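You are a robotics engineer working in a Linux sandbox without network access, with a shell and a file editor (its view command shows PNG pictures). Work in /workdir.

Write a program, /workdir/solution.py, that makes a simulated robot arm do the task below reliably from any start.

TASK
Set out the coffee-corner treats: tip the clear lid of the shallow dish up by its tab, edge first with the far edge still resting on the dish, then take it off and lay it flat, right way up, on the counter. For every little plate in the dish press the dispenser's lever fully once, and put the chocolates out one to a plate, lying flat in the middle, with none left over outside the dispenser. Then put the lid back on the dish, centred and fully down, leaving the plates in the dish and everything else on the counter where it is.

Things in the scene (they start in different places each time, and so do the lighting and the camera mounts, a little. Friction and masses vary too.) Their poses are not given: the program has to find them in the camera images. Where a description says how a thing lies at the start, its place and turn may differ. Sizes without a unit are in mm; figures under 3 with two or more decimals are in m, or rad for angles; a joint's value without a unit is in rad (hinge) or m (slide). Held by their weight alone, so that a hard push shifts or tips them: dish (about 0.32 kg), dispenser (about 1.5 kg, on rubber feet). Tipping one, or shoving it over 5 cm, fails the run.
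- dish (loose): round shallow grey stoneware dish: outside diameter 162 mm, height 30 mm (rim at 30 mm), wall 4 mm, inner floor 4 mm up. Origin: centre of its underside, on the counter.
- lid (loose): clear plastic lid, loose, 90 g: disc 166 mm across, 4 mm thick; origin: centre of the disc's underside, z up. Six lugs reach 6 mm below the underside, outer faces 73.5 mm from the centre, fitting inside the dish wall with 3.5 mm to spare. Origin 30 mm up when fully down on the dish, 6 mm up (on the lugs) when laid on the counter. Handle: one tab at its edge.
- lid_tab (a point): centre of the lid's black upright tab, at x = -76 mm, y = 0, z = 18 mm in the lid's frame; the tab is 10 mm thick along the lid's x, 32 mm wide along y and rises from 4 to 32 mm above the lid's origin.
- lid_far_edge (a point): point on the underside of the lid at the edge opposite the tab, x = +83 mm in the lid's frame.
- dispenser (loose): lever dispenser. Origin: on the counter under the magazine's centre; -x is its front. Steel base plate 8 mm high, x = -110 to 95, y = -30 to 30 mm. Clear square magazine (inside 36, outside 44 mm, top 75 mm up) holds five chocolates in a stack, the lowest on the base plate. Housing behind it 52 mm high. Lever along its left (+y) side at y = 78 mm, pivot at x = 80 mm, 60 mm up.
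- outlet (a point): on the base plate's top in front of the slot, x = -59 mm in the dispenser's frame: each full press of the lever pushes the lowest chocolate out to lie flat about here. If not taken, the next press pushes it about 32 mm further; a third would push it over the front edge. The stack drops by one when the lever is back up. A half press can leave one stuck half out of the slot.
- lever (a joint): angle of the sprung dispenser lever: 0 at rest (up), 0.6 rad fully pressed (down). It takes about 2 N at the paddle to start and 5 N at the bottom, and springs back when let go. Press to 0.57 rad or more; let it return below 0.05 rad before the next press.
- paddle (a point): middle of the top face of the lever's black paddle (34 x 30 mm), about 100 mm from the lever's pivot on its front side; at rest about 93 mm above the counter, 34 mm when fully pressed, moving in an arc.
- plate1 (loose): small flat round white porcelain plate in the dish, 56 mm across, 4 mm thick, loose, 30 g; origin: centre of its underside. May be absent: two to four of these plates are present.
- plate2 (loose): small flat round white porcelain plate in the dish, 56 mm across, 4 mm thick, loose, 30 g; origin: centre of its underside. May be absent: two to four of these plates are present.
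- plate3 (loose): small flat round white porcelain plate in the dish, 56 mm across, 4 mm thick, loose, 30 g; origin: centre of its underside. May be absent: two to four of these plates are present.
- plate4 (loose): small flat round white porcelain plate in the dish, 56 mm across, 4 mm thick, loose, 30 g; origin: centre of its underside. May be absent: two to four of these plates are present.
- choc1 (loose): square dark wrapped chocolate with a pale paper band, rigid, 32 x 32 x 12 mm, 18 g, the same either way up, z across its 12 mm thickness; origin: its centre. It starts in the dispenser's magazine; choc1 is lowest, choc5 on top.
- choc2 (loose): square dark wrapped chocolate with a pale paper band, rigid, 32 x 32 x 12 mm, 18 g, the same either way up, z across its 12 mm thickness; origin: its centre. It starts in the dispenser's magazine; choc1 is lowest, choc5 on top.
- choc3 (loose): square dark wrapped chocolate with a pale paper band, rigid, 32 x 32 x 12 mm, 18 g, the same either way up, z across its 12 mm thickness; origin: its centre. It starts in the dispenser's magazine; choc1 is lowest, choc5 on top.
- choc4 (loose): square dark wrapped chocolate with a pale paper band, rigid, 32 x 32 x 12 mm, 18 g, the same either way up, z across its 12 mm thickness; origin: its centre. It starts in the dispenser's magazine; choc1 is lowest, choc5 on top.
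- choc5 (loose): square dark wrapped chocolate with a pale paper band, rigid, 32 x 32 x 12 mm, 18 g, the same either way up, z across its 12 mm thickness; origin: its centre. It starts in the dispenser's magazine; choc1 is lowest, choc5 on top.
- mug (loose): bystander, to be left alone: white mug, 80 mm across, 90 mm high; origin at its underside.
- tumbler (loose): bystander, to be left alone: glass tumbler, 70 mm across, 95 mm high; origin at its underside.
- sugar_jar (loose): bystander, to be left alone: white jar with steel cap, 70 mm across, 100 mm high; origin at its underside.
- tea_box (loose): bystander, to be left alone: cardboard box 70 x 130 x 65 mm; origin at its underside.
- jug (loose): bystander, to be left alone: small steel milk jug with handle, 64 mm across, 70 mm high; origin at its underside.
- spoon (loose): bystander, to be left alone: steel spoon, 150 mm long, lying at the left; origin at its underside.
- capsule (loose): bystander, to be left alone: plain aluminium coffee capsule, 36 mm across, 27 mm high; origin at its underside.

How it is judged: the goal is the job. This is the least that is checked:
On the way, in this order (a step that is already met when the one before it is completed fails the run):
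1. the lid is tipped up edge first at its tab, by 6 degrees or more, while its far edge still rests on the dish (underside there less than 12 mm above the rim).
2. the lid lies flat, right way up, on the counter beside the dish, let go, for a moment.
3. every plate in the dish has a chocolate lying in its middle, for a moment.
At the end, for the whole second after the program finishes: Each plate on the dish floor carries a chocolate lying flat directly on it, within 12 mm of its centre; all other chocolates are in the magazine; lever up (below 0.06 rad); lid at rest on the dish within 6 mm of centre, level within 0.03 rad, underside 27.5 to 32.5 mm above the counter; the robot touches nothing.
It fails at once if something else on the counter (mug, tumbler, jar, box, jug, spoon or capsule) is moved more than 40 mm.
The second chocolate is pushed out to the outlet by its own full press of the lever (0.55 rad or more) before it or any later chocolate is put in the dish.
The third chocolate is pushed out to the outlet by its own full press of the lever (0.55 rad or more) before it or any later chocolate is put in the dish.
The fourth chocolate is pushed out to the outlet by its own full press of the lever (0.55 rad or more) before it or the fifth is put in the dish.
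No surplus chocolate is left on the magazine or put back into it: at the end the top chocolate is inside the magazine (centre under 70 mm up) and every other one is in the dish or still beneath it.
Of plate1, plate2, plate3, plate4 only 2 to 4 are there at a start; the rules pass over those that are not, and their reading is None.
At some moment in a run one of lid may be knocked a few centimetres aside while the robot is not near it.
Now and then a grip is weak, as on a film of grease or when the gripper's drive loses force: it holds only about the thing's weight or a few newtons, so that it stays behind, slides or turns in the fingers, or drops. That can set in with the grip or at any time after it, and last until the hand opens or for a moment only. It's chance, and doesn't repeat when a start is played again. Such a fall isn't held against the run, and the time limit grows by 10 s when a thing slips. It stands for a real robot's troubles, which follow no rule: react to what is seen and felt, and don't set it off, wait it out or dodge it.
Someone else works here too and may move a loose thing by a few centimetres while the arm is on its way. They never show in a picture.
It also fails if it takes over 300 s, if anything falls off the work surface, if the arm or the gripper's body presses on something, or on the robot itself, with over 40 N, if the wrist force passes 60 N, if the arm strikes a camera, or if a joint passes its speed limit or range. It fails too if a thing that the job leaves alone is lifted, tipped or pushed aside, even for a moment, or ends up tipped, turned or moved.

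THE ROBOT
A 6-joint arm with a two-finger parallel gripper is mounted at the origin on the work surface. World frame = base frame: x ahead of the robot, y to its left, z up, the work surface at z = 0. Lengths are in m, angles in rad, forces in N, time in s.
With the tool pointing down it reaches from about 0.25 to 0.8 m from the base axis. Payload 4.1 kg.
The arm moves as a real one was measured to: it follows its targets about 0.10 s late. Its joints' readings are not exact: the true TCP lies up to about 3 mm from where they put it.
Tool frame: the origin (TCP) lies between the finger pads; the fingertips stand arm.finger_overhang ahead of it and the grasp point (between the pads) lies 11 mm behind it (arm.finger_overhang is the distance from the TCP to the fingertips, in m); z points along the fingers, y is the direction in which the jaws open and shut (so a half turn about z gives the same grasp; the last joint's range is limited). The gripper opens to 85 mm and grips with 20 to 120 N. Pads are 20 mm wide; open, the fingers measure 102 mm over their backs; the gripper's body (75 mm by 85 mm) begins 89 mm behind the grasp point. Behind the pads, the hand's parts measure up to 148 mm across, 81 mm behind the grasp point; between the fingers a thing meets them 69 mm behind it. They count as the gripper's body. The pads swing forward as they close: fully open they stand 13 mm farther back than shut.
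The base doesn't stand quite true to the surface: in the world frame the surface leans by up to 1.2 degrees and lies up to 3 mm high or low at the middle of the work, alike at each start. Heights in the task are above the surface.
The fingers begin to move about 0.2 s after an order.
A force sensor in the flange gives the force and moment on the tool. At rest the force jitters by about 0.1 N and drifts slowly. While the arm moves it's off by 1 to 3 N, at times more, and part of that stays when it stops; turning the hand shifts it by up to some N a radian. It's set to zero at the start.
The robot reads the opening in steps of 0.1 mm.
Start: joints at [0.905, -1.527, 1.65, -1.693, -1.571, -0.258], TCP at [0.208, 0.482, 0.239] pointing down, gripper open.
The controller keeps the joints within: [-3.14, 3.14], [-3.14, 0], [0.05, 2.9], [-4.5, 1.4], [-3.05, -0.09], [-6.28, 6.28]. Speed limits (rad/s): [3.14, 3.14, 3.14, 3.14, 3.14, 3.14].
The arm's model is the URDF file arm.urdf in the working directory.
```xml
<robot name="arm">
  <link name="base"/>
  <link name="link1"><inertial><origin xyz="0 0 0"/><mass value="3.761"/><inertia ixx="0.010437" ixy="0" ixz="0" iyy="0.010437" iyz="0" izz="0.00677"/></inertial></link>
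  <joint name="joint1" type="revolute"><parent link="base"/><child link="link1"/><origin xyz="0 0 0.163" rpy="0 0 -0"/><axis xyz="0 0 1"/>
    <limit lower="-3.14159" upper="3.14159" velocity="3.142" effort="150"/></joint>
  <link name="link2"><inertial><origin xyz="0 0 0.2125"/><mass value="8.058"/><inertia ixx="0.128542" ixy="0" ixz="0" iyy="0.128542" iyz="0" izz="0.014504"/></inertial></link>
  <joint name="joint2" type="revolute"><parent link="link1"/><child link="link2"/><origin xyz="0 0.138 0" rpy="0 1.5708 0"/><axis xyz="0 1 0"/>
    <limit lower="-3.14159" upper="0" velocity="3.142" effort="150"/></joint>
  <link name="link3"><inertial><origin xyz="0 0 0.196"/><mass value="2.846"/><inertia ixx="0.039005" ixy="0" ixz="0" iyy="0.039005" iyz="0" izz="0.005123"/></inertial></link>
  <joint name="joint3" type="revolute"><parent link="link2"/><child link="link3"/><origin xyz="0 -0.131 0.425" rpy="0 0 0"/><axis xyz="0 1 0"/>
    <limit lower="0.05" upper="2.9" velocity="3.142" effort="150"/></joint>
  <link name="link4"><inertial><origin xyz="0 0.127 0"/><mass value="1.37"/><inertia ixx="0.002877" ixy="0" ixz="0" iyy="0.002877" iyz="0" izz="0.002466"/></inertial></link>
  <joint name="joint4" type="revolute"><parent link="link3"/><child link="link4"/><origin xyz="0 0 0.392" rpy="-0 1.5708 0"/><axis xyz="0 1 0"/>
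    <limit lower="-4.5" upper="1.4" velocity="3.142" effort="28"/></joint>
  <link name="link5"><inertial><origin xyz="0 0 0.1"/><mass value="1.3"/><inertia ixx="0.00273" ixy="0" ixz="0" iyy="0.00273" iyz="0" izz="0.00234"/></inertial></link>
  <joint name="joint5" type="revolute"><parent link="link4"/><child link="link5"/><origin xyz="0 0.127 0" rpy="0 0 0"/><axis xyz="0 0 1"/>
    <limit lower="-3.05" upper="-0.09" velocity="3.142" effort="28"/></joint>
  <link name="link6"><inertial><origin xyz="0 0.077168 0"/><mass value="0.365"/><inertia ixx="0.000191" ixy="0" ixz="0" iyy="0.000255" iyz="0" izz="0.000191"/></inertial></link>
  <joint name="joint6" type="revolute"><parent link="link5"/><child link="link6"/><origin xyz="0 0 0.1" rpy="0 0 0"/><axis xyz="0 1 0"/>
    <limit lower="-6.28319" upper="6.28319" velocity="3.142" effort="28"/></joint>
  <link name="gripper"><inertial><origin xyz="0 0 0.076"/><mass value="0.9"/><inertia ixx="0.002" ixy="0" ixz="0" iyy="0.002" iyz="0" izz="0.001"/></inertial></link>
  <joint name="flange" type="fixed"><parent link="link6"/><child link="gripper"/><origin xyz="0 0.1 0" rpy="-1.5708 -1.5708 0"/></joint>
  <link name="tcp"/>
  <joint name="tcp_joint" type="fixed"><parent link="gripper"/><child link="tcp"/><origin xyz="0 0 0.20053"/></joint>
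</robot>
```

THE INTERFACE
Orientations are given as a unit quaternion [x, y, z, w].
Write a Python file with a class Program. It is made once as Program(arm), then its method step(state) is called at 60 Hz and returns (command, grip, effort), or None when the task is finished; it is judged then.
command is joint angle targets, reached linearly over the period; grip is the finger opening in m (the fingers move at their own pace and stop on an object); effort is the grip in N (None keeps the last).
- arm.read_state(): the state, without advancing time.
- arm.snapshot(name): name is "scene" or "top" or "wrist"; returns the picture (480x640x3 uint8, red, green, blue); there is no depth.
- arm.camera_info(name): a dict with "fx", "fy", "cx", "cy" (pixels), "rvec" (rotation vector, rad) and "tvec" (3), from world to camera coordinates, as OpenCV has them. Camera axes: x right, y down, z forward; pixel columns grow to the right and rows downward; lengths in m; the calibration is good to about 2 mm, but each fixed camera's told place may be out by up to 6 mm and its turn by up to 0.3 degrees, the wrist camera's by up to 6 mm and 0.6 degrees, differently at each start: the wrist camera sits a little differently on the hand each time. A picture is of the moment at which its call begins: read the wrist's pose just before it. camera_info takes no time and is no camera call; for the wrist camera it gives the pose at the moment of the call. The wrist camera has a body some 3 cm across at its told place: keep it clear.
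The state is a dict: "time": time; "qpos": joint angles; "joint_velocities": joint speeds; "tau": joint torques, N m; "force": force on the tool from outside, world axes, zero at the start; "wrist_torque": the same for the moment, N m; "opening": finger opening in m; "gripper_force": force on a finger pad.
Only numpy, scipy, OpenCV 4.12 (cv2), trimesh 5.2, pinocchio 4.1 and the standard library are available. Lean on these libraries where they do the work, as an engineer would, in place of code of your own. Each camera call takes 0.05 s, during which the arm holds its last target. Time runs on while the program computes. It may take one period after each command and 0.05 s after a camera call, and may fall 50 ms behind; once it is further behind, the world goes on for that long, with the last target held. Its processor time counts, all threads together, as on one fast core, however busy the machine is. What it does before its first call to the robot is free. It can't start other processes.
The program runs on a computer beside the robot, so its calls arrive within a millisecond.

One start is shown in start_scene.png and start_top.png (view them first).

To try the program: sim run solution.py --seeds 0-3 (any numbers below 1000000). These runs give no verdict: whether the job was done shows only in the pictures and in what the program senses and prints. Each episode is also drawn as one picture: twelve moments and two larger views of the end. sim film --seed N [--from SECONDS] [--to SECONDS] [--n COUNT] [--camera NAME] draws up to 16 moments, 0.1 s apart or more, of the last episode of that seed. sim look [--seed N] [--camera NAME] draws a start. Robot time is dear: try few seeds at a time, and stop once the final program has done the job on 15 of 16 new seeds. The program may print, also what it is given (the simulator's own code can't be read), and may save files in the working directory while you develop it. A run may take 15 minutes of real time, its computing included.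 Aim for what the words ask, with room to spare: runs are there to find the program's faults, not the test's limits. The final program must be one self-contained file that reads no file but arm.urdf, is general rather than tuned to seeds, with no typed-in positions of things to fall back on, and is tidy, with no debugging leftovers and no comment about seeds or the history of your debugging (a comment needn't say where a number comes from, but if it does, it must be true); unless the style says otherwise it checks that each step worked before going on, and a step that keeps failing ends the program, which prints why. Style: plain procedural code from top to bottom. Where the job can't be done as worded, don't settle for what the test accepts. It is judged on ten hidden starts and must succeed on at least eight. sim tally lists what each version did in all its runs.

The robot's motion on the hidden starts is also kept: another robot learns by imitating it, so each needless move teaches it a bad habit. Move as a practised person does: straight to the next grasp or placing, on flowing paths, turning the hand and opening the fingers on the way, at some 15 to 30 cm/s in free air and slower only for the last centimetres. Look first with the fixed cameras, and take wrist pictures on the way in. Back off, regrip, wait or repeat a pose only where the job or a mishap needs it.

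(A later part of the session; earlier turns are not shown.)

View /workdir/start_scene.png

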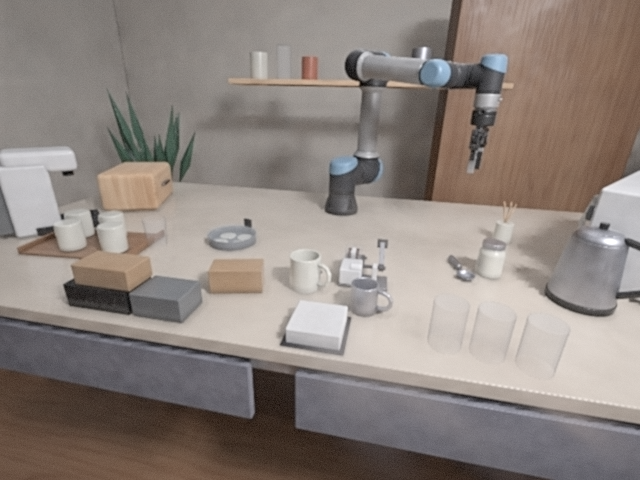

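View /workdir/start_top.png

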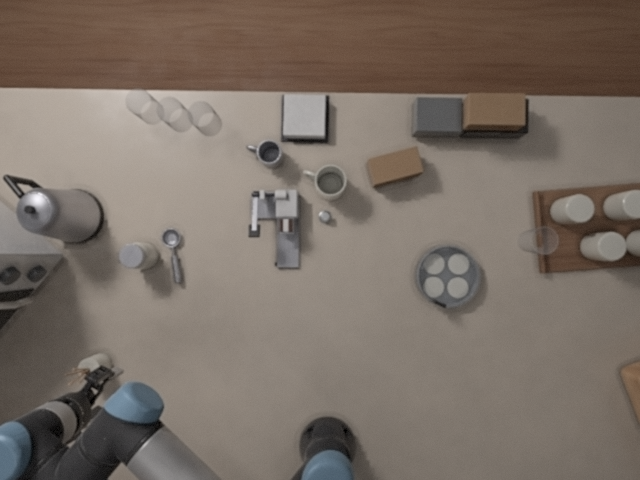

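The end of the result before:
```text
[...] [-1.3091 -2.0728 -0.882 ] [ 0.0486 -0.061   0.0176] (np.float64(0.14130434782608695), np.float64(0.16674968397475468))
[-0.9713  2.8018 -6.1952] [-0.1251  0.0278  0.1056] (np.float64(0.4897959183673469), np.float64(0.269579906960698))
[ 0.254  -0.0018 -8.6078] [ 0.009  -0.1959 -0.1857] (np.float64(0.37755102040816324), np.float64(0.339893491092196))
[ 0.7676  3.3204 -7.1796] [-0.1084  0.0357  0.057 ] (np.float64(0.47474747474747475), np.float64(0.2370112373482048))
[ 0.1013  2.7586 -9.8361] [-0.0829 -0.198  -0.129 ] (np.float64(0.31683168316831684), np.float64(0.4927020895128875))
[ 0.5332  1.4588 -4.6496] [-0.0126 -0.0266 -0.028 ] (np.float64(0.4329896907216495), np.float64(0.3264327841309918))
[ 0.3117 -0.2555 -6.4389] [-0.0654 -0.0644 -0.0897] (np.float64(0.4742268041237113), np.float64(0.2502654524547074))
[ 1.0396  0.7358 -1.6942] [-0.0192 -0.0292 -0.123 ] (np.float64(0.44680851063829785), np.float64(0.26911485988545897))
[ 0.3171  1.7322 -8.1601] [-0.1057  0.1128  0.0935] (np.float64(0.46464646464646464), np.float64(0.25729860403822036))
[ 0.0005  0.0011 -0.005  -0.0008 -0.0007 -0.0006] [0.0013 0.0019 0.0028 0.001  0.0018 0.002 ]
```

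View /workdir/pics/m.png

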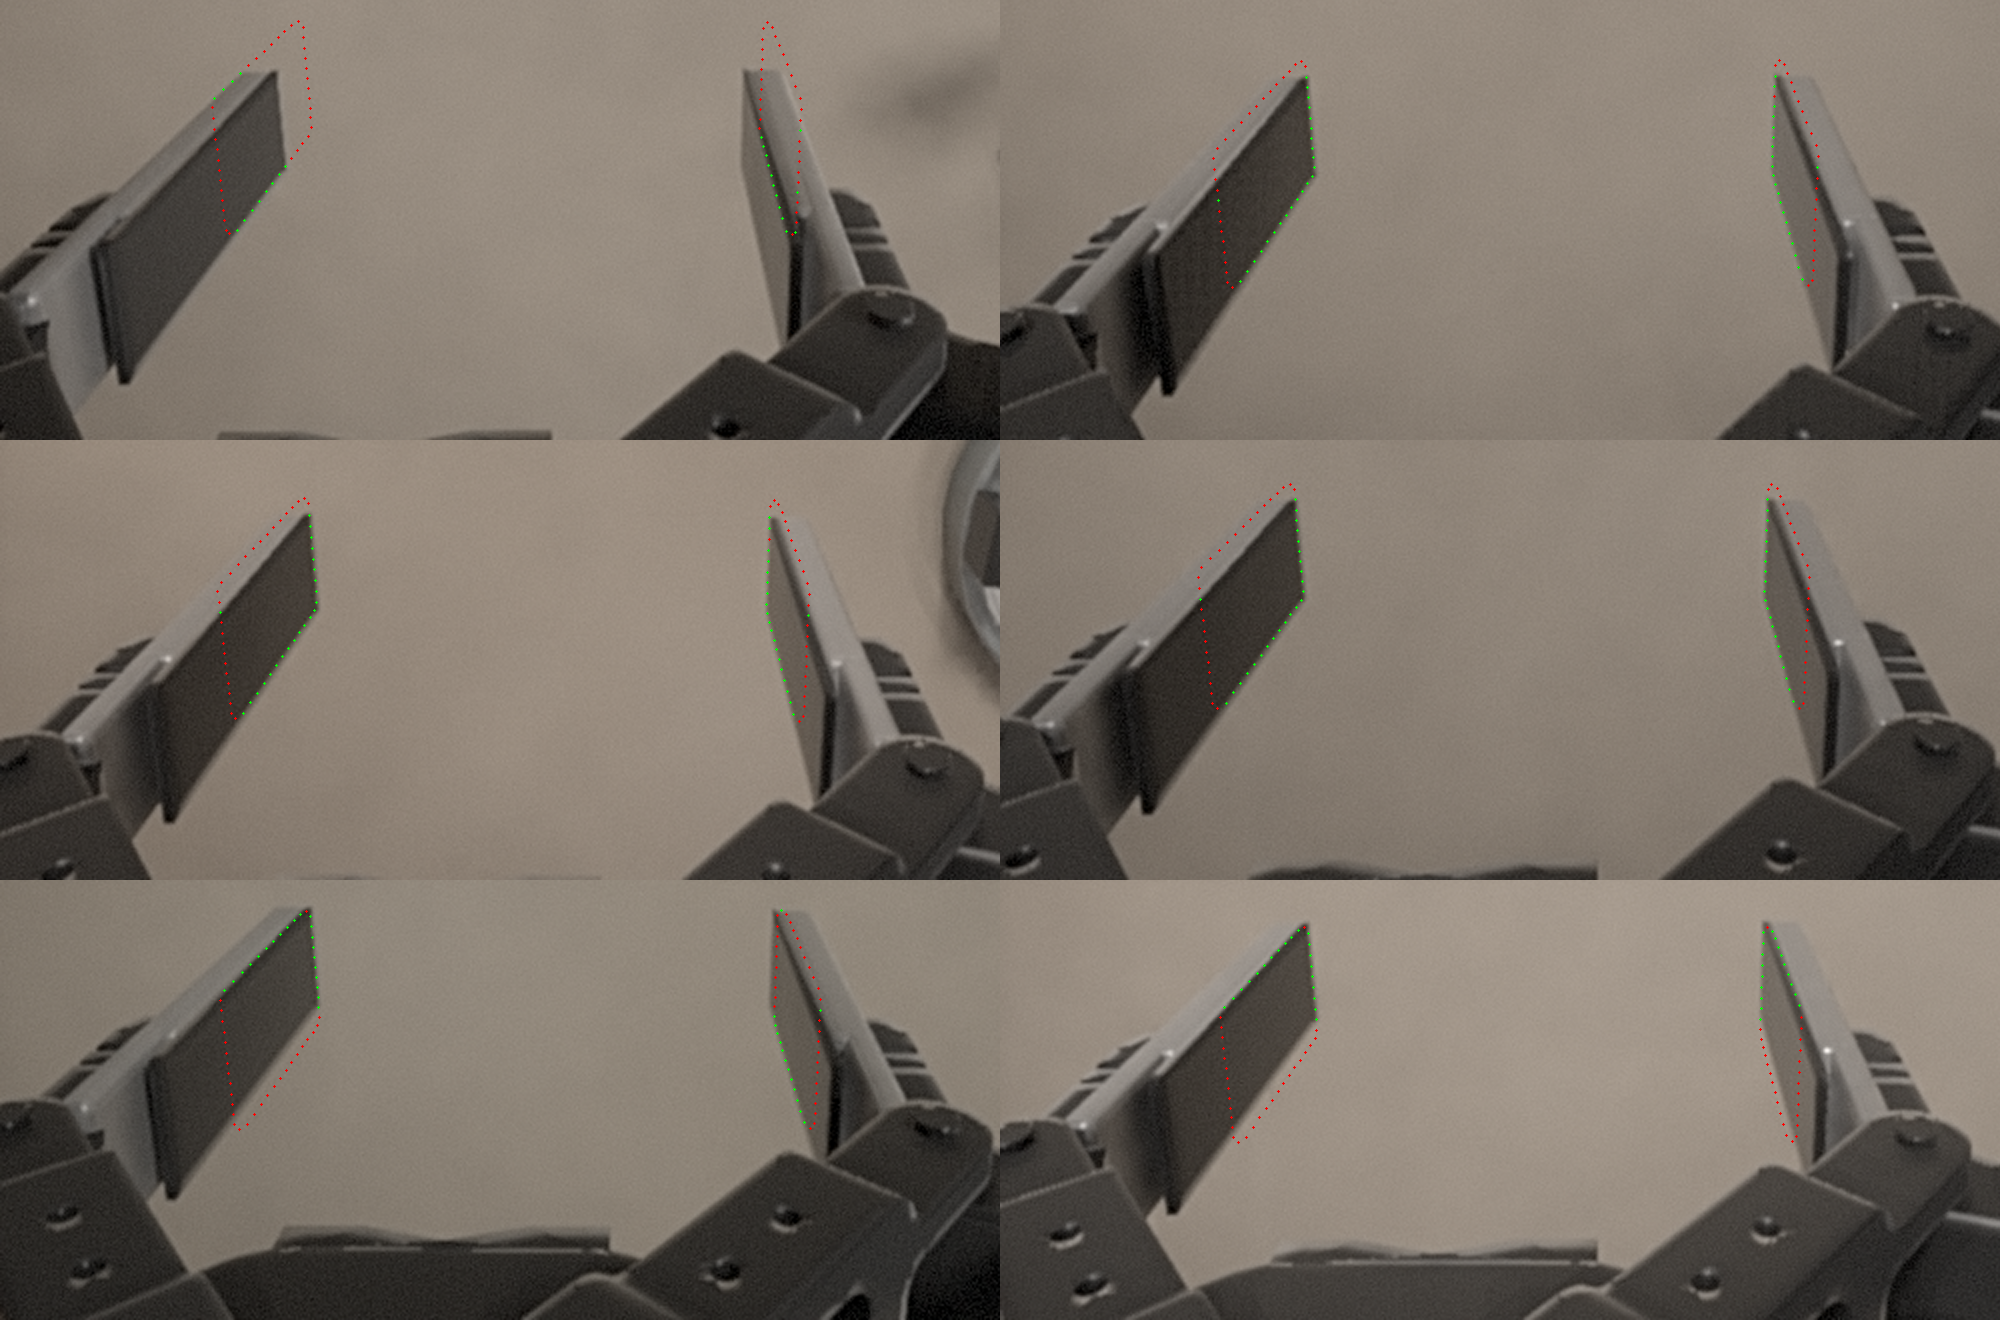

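```bash
cd /workdir/dev; cat > t1.py <<'E'
from vis import *
from scipy.optimize import least_squares
def calib2(s,dbg=None,**k):
    v=mkview(*s['wrist']);C=v.T@fk(s['state']['qpos']);v.T=np.eye(4);so=[apply(C,p) for p in pads(**k)]
    best=max((fit(v,-v.light,so,[dx,dy,0,0,0,0],[.003]*3+[.0]*3,(12,8,4),.05) for dx in (-.003,.003) for dy in(-.003,.003)),key=lambda r:r[1])
    return fit(v,-v.light,so,best[0],[.003]*3+[.005]*3,(4,2,2),.05,dbg)
for k in [dict(w=w,t=t,L=56) for w in (9.5,10,10.3) for t in (.1,.6,1.2)]:
    R=[calib2(s,**k) for s in S];P=np.array([r[0] for r in R])
    print(k,P.mean(0)*1e3,P.std(0)*1e3,np.mean([r[1:] for r in R],0))
out=[]
for s in S[:6]:
    dbg=[];calib2(s,dbg,w=10,t=.6,L=56);out.append(draw(s['wrist'][0],dbg)[520:,:1000])
save('m.png',mosaic(out[:6],2))
E
python3 t1.py
```

View /workdir/pics/m.png

```text
{'w': 9.5, 't': 0.1, 'L': 56} [ 0.2865  1.8045 -5.8125  0.3612 -1.0963 -0.1261] [2.1137 2.2499 2.2983 0.7424 2.0733 1.6457] [0.6053 0.3422]
{'w': 9.5, 't': 0.6, 'L': 56} [ 0.2161  2.1127 -5.4919  0.1215 -1.4036  1.2418] [2.1045 2.3807 2.7067 1.0613 1.6037 1.6289] [0.6461 0.3589]
{'w': 9.5, 't': 1.2, 'L': 56} [-0.0263  2.3405 -5.4433  0.1216 -0.7831  0.047 ] [2.0551 2.4631 2.5089 1.3068 1.9577 1.8594] [0.6126 0.3405]
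{'w': 10, 't': 0.1, 'L': 56} [ 0.1025  1.3624 -5.691  -0.3717 -0.8706  0.8997] [2.1036 2.4124 2.3856 1.0344 2.1149 1.6964] [0.5197 0.3126]
{'w': 10, 't': 0.6, 'L': 56} [ 0.3021  1.9899 -5.1998  0.4502 -2.0938 -0.0264] [2.0621 2.5638 2.4974 1.2792 2.0663 1.9087] [0.5876 0.2959]
{'w': 10, 't': 1.2, 'L': 56} [ 0.2484  2.7935 -5.5401  1.3219 -2.1211 -2.1286] [2.1504 2.2676 2.0583 1.3385 1.9031 1.5394] [0.5307 0.3695]
{'w': 10.3, 't': 0.1, 'L': 56} [ 0.1354  1.3105 -5.7791 -0.048  -1.2159  0.627 ] [2.1049 2.4763 2.037  1.1849 1.9733 1.9918] [0.5187 0.3045]
{'w': 10.3, 't': 0.6, 'L': 56} [ 0.1628  1.9595 -5.642   0.4136 -1.612  -0.9679] [2.0772 2.4533 2.4866 1.4655 2.4866 1.9253] [0.5792 0.3206]
{'w': 10.3, 't': 1.2, 'L': 56} [ 0.2525  2.4069 -5.6492  1.0321 -1.7061 -1.4471] [2.0375 2.3751 1.9827 1.5033 2.1901 1.7854] [0.4778 0.3116]
```

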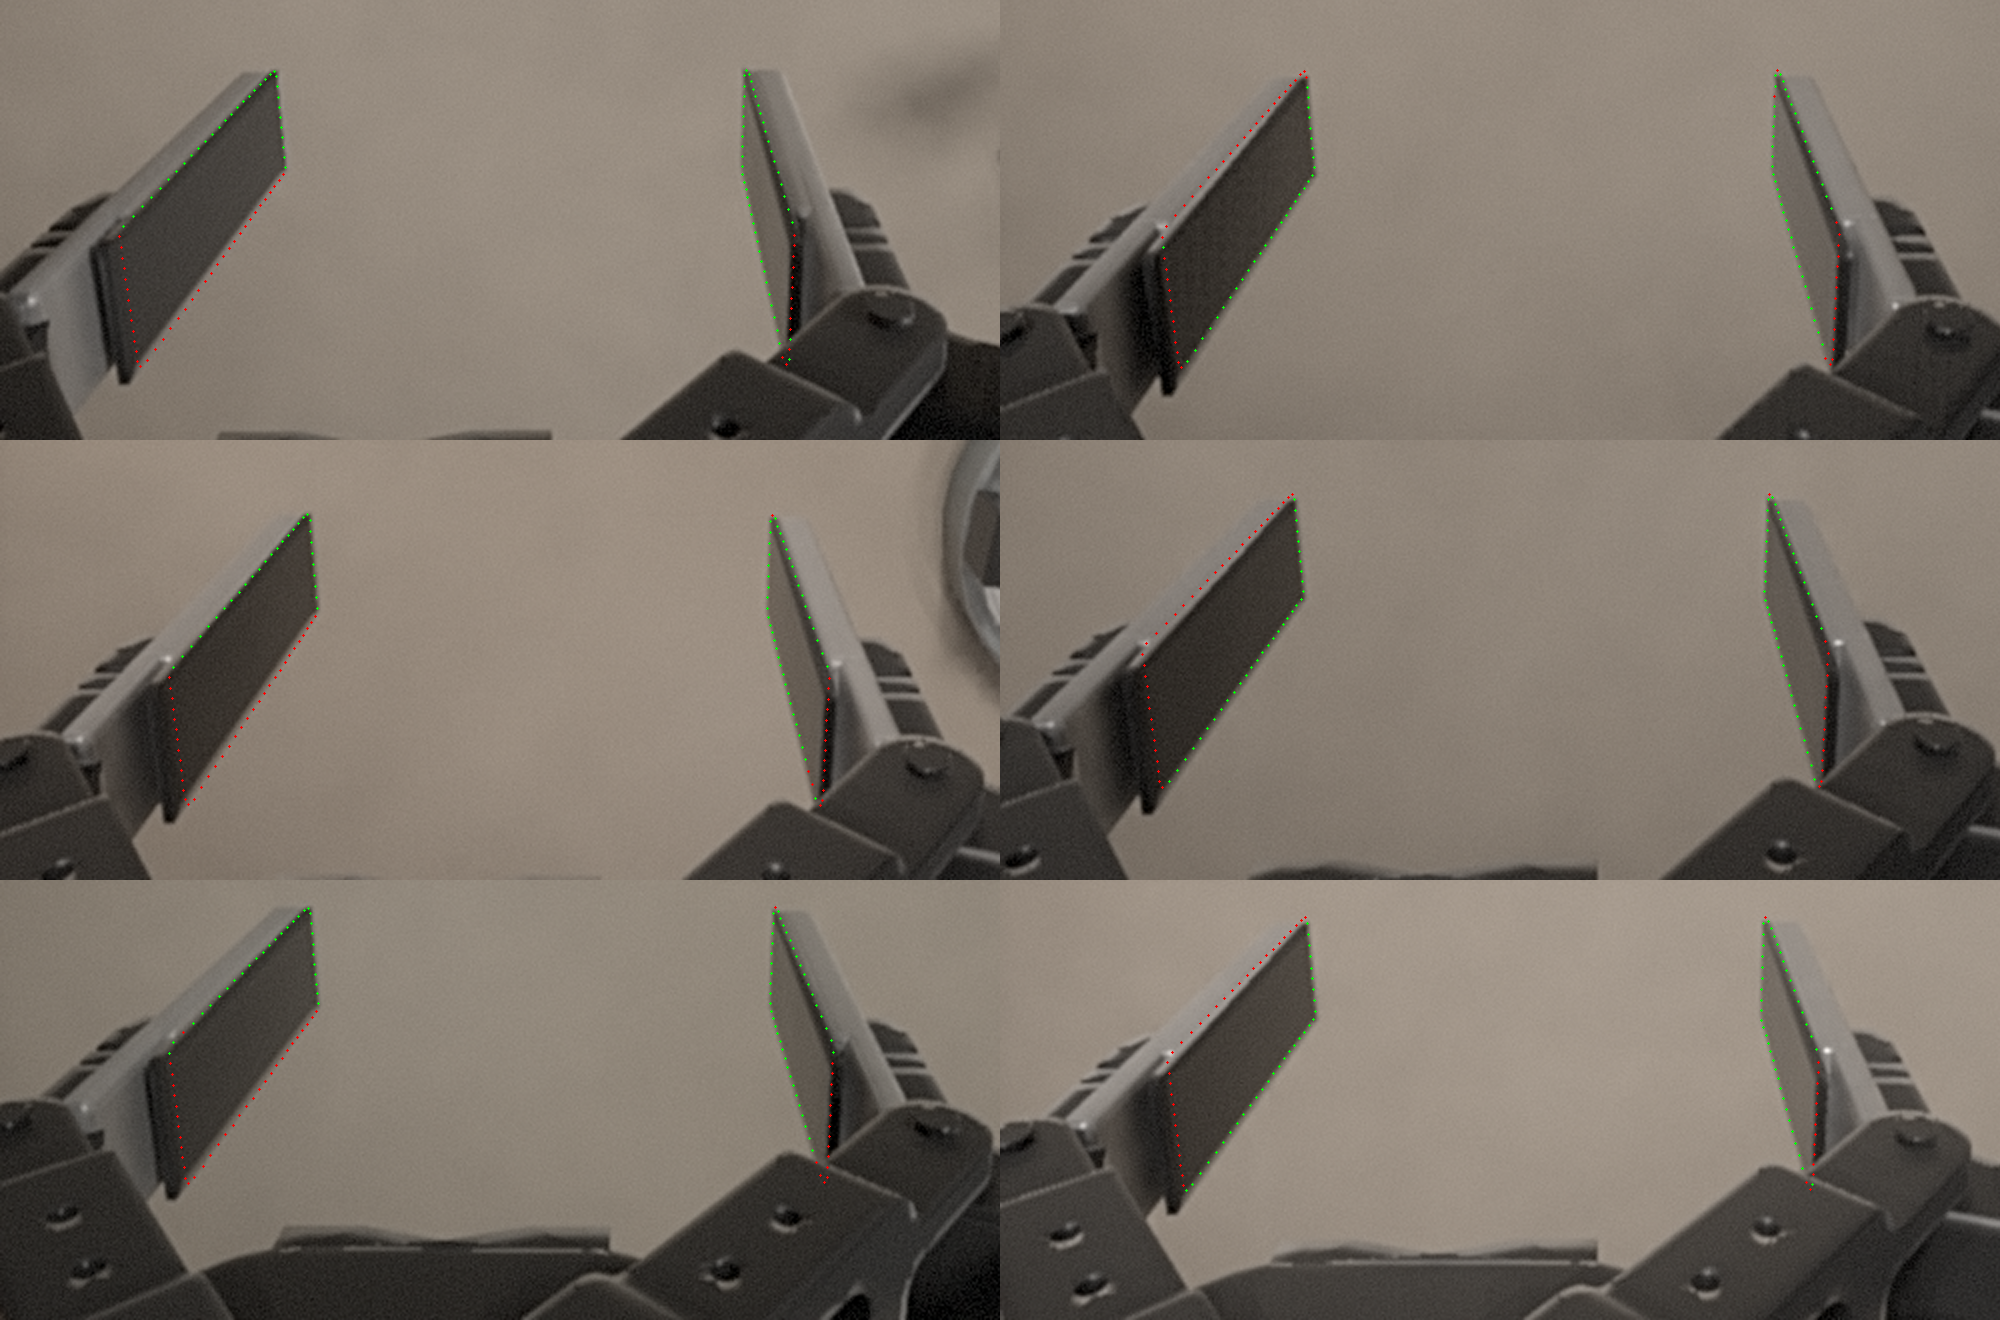

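```bash
cd /workdir/dev; cat > t2.py <<'E'
from vis import *
from scipy.optimize import least_squares
log,pics=pickle.load(open('../data/p1.pkl','rb'))
CT=frame(np.array([0,0,.0013+.32*.0168,-.0137,.0168,0]))
print([ (CT@[x,y,0,1])[2] for x,y in ((.6,-.07),(.32,0),(.3,.28),(.32,-.3))])
def V(i,corr=np.zeros(6)):
    v=mkview(*pics[i][2:4]);v.T=frame(corr)@v.T@CT;return v
c0=np.array([0,-.0035,.004,0,0,0])
c0=np.array([-.0035,.000,.002,0,0,0])
def paddle(L=34,W=30,t=5,tilt=.3):
    return apply(frame(np.array([-.0144,.078,.093,0,tilt,0])),box((-L/2,L/2),(-W/2,W/2),(-t,0)))
if __name__=='__main__':
  out=[]
  for i in (3,9,13,15,16,14):
    v=V(i,c0);dbg=[]
    so=[box((-110,95),(-30,30),(2,8)),box((30,95),(30,100),(2,8)),paddle(),box((25,95),(-28,28),(8,52))]
    d=fit(v,v.cool,so[:1],[.441,.258,0,0,0,-.02],[.01,.01,0,0,0,.1],(14,8,4,2),.01,dbg);print(d)
    p=d[0];o=draw(pics[i][2],dbg)
    for s in so[1:]+[box((-75,-43),(-16,16),(8,20))]:
        for q in project(v,apply(frame(p),s)): cv2.circle(o,tuple((q*2+.5).round().astype(int)),2,(0,0,255),-1)
    out.append(o[:800,200:1000])
  save('m.png',mosaic(out,3))
  v=V(13);save('m2.png',np.hstack([np.clip(128+(v.cool-np.median(v.cool))*600,0,255),np.clip(128+(v.red-np.median(v.red))*500,0,255)]).astype('u1'))
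E
python3 t2.py
```

View /workdir/pics/m.png

View /workdir/pics/m2.png

```text
[np.float64(-0.002444691168991788), np.float64(0.0013002528834712831), np.float64(-0.002199101619743896), np.float64(0.005409544345612236)]
(array([ 0.4431,  0.2588,  0.    ,  0.    ,  0.    , -0.0397]), np.float64(0.5915492957746479), np.float64(0.3004678546099374))
(array([ 0.4433,  0.2575,  0.    ,  0.    ,  0.    , -0.0435]), np.float64(0.45180722891566266), np.float64(0.5892628327562718))
(array([ 0.4423,  0.2591,  0.    ,  0.    ,  0.    , -0.0355]), np.float64(0.7872340425531915), np.float64(0.3384467278752315))
(array([ 0.4447,  0.2519,  0.    ,  0.    ,  0.    , -0.0371]), np.float64(0.35570469798657717), np.float64(0.2599472280679038))
(array([ 0.4499,  0.2552,  0.    ,  0.    ,  0.    , -0.0394]), np.float64(0.5620915032679739), np.float64(0.36907028691479393))
(array([ 0.4418,  0.2587,  0.    ,  0.    ,  0.    , -0.0415]), np.float64(0.7267441860465116), np.float64(0.3240526895169461))
```

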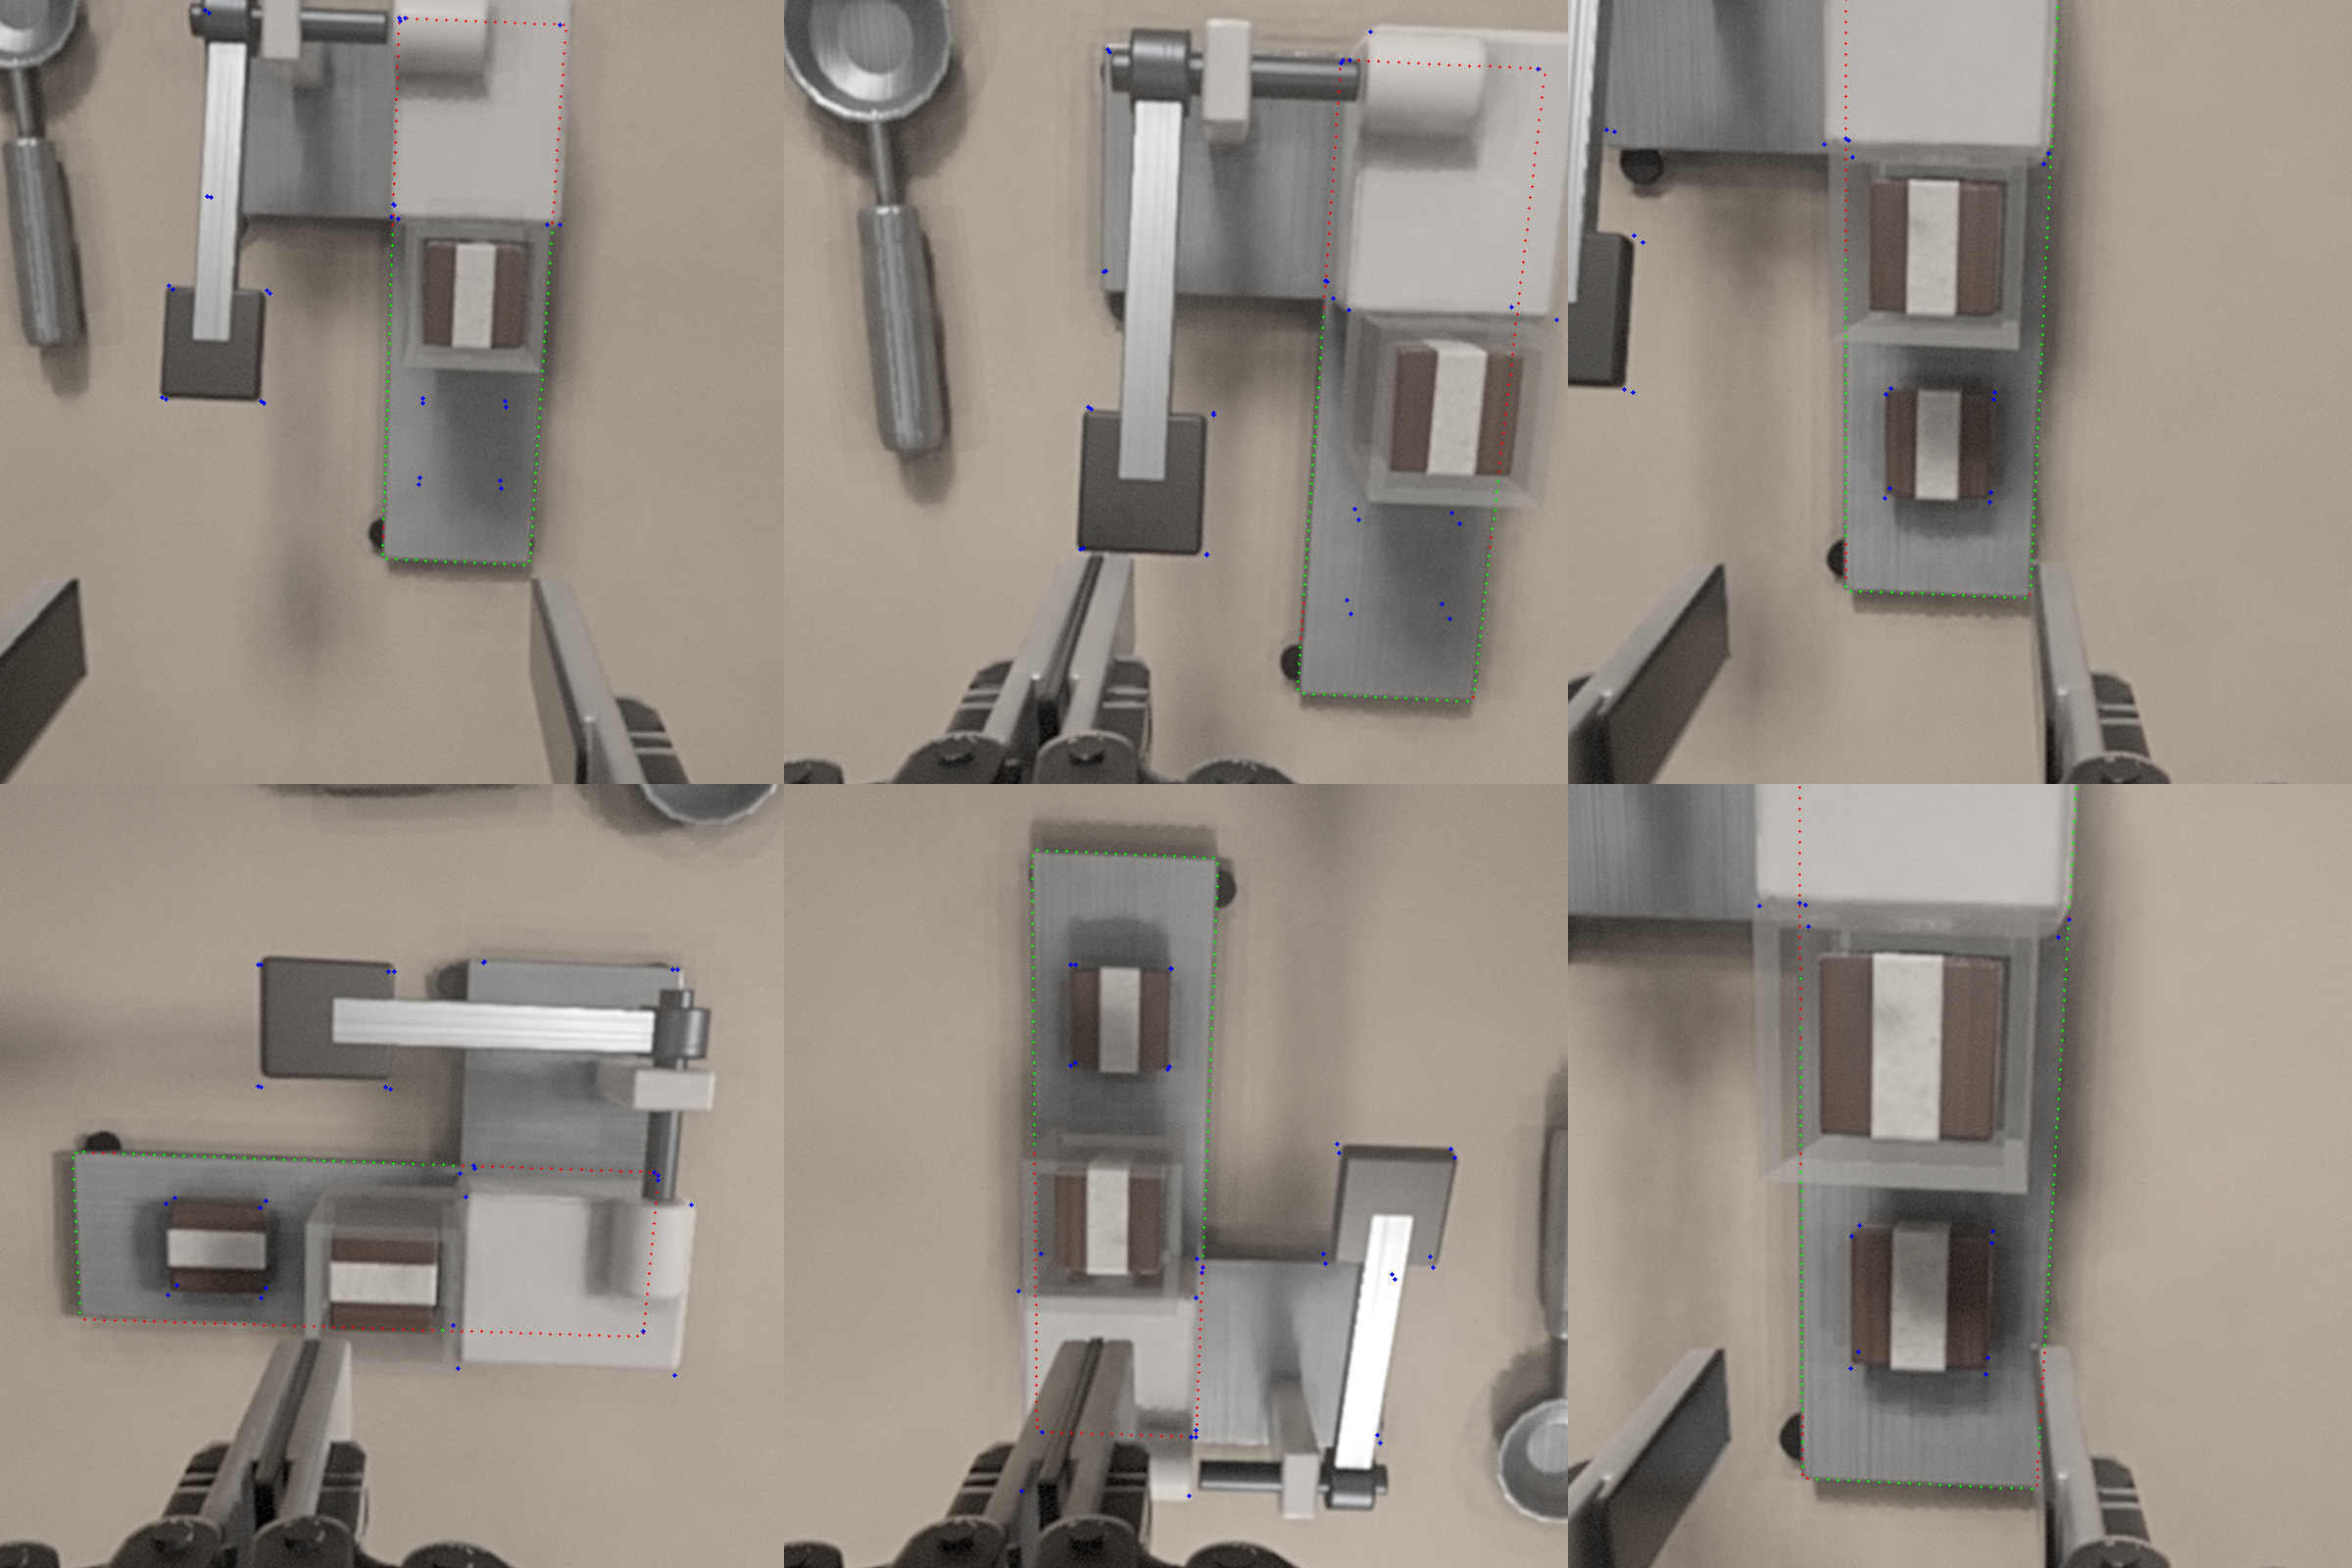

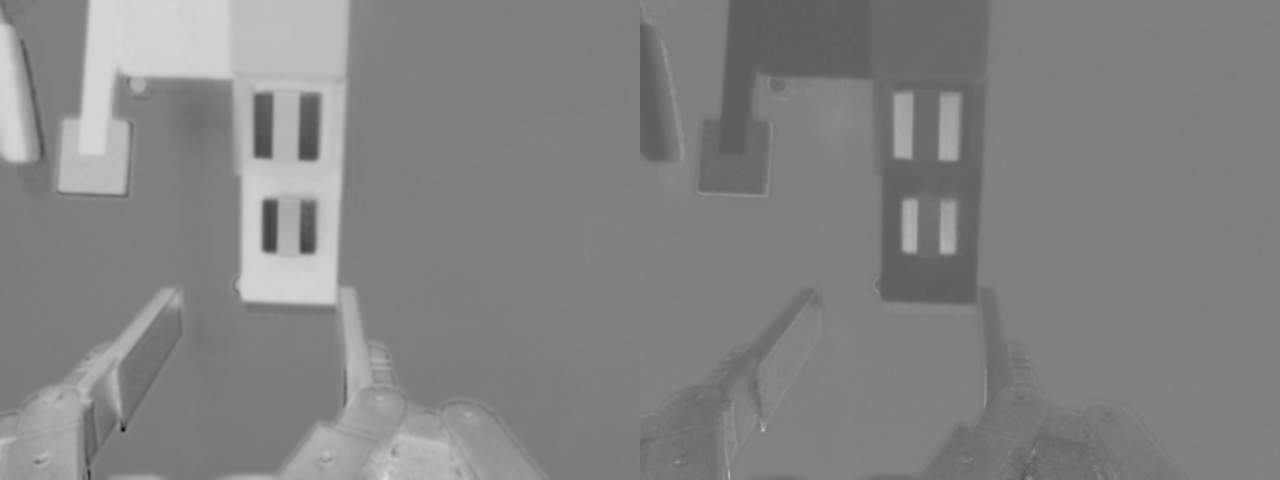

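```bash
cd /workdir/dev; cat > t3.py <<'E'
from t2 import *
import vis
c0=np.array([-.0035,-.0035,.002,0,0,0])
strips=[box((-16,16),s,(-6,6)) for s in ((-16,-6),(6,16))]
D=np.array([.446,.257,0,0,0,-.039])
obj={'disp':(D,[box((-110,-30),(-30,30),(2,8)),box((25,95),(30,100),(2,8))],'cool',1,.012,(3,9,13,14,15,16,2)),
 'pad':(D,[paddle()],'light',-1,.1,(3,9,13,15,16,2)),
 'ch':(np.array([.387,.259,.014,0,0,-.039]),[box((-16,16),(-16,16),(-6,6))],'red',1,.02,(13,14,15,16)),
 'dish':(np.array([.479,-.297,0,0,0,0]),[drum(81,(0,30))],'cool',1,.012,(18,20,21))}
v=V(21,c0)
for n,px in enumerate([(306,111),(215,164),(361,207),(272,255)]):
    Ti=np.linalg.inv(v.T);d=Ti[:3,:3]@np.r_[(np.array(px)-v.c)/v.f,1];p=Ti[:3,3]+d*(.008-Ti[2,3])/d[2]
    obj[f'pl{n}']=(np.r_[p[:2],.004,0,0,0],[drum(28,(2,4))],'light',1,.08,(18,20,21))
obs=[];poses={}
for n,(p,so,fld,sg,con,ims) in obj.items():
    for i in ims:
        v=V(i,c0);dbg=[];r=fit(v,sg*getattr(v,fld),so,p,[.01,.01,.004,0,0,.05*(n[:2] in('pa','ch') or n=='disp')],(14,8,4,2),con,dbg)
        print(n,i,r[0][[0,1,2,5]],round(r[1],2),round(r[2],2))
        m,e,inl,pts,nor=dbg[0];obs.append((n,i,V(i),e[inl],pts[inl],nor[inl]));poses[n]=r[0]
names=list(poses)
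def res(x,usek=1):
    out=[]
    for n,i,v,e,pts,nor in obs:
        o=x[8+4*names.index(n):][:4];p=poses[n]+[o[0],o[1],o[2],0,0,o[3]]
        C=apply(frame(x[:6])@v.T@frame(p),pts);u=C[:,:2]/C[:,2:];u=u*(1+usek*(x[6]*(u**2).sum(1)[:,None]+x[7]))
        out.append(((u*v.f+v.c-e)*nor).sum(1))
    return np.r_[np.concatenate(out),x[:8]/[.004,.004,.004,.007,.007,.007,1,1]*.3,x[8:]*3]
for k in (0,1):
    r=least_squares(res,np.r_[c0,0,0,np.zeros(4*len(names))],args=(k,),loss='soft_l1',f_scale=.4);x=r.x
    print('cam',x[:3]*1e3,np.degrees(x[3:6]),x[6:8],'rms',np.sqrt((r.fun**2).mean()))
    for j,n in enumerate(names): print(n,poses[n][[0,1,2,5]]+x[8+4*j:][:4])
    np.save(f'../data/cam{k}.npy',x[:8])
E
python3 t3.py
```

```text
[np.float64(-0.002444691168991788), np.float64(0.0013002528834712831), np.float64(-0.002199101619743896), np.float64(0.005409544345612236)]
disp 3 [ 0.4394  0.2593 -0.0003 -0.0317] 0.51 0.36
disp 9 [ 0.4393  0.2579 -0.0005 -0.0389] 0.52 0.25
disp 13 [ 0.439   0.2589  0.001  -0.0384] 0.6 0.36
disp 14 [ 0.4464  0.2587  0.0013 -0.0343] 0.42 0.3
disp 15 [ 0.4444  0.2493 -0.0004 -0.0398] 0.48 0.26
disp 16 [ 0.4535  0.2548  0.0021 -0.046 ] 0.61 0.46
disp 2 [ 0.4406  0.2572  0.0002 -0.0407] 0.6 0.36
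pad 3 [ 0.4398  0.2611 -0.0049 -0.0336] 0.88 0.3
pad 9 [ 0.4393  0.259  -0.0018 -0.0377] 0.87 0.29
pad 13 [ 0.4394  0.2627 -0.0036 -0.0356] 0.88 0.17
pad 15 [ 0.4448  0.2506 -0.0019 -0.0396] 0.8 0.26
pad 16 [ 0.4539  0.2571 -0.002  -0.0388] 0.78 0.18
pad 2 [ 0.4414  0.2579 -0.     -0.041 ] 0.7 0.15
ch 13 [ 0.3798  0.2616  0.0108 -0.0176] 0.64 0.41
ch 14 [ 0.3793  0.2616  0.0113 -0.0261] 0.62 0.28
ch 15 [ 0.3862  0.252   0.0138 -0.0281] 0.41 0.32
ch 16 [ 0.3951  0.2569  0.0106 -0.0305] 0.8 0.42
dish 18 [ 0.483  -0.3006  0.0043  0.    ] 0.76 0.39
dish 20 [ 0.4832 -0.3003  0.004   0.    ] 0.6 0.39
dish 21 [ 0.4778 -0.2938  0.0039  0.    ] 0.84 0.41
pl0 18 [ 0.5283 -0.3127  0.0059  0.    ] 1.0 0.24
pl0 20 [ 0.5287 -0.3124  0.006   0.    ] 1.0 0.35
pl0 21 [ 0.5218 -0.3046  0.0072  0.    ] 0.91 0.29
pl1 18 [ 0.4968 -0.2578  0.0055  0.    ] 1.0 0.22
pl1 20 [ 0.4971 -0.2573  0.0055  0.    ] 1.0 0.3
pl1 21 [ 0.4903 -0.2495  0.0057  0.    ] 1.0 0.28
pl2 18 [ 0.4713 -0.3461  0.0057  0.    ] 1.0 0.26
pl2 20 [ 0.4714 -0.3457  0.0061  0.    ] 1.0 0.33
pl2 21 [ 0.4649 -0.3378  0.0061  0.    ] 1.0 0.2
pl3 18 [ 0.4399 -0.2908  0.0066  0.    ] 1.0 0.22
pl3 20 [ 0.431  -0.2811  0.0043  0.    ] 0.15 0.47
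pl3 21 [ 0.4338 -0.2829  0.0064  0.    ] 1.0 0.22
cam [-5.429   1.9839  1.5182] [-0.2683  0.1387 -0.9638] [ 0. -0.] rms 1.8204257243018145
disp [ 0.4459  0.2565 -0.0014 -0.0578]
pad [ 0.4466  0.2573  0.0003 -0.052 ]
ch [ 0.3876  0.26    0.012  -0.0438]
dish [ 0.4846 -0.2952  0.0016 -0.0179]
pl0 [ 0.5285 -0.3071  0.0065  0.0829]
pl1 [ 0.4982 -0.252   0.0058  0.0801]
pl2 [ 0.4713 -0.3392  0.0061  0.1017]
pl3 [ 0.4411 -0.2841  0.0055  0.0335]
cam [-5.5006  1.6878  1.5877] [-0.1951  0.1526 -0.9364] [-0.0062 -0.0088] rms 1.8246005269672685
disp [ 0.4458  0.2564  0.0017 -0.0571]
pad [ 0.4466  0.2573  0.0027 -0.0515]
ch [ 0.3875  0.2599  0.0148 -0.0441]
dish [ 0.4845 -0.2953  0.0045 -0.0164]
pl0 [ 0.5285 -0.307   0.0094  0.071 ]
pl1 [ 0.4981 -0.2519  0.0085  0.0761]
pl2 [ 0.4713 -0.3392  0.009   0.0954]
pl3 [ 0.4411 -0.2841  0.0085  0.0246]
```

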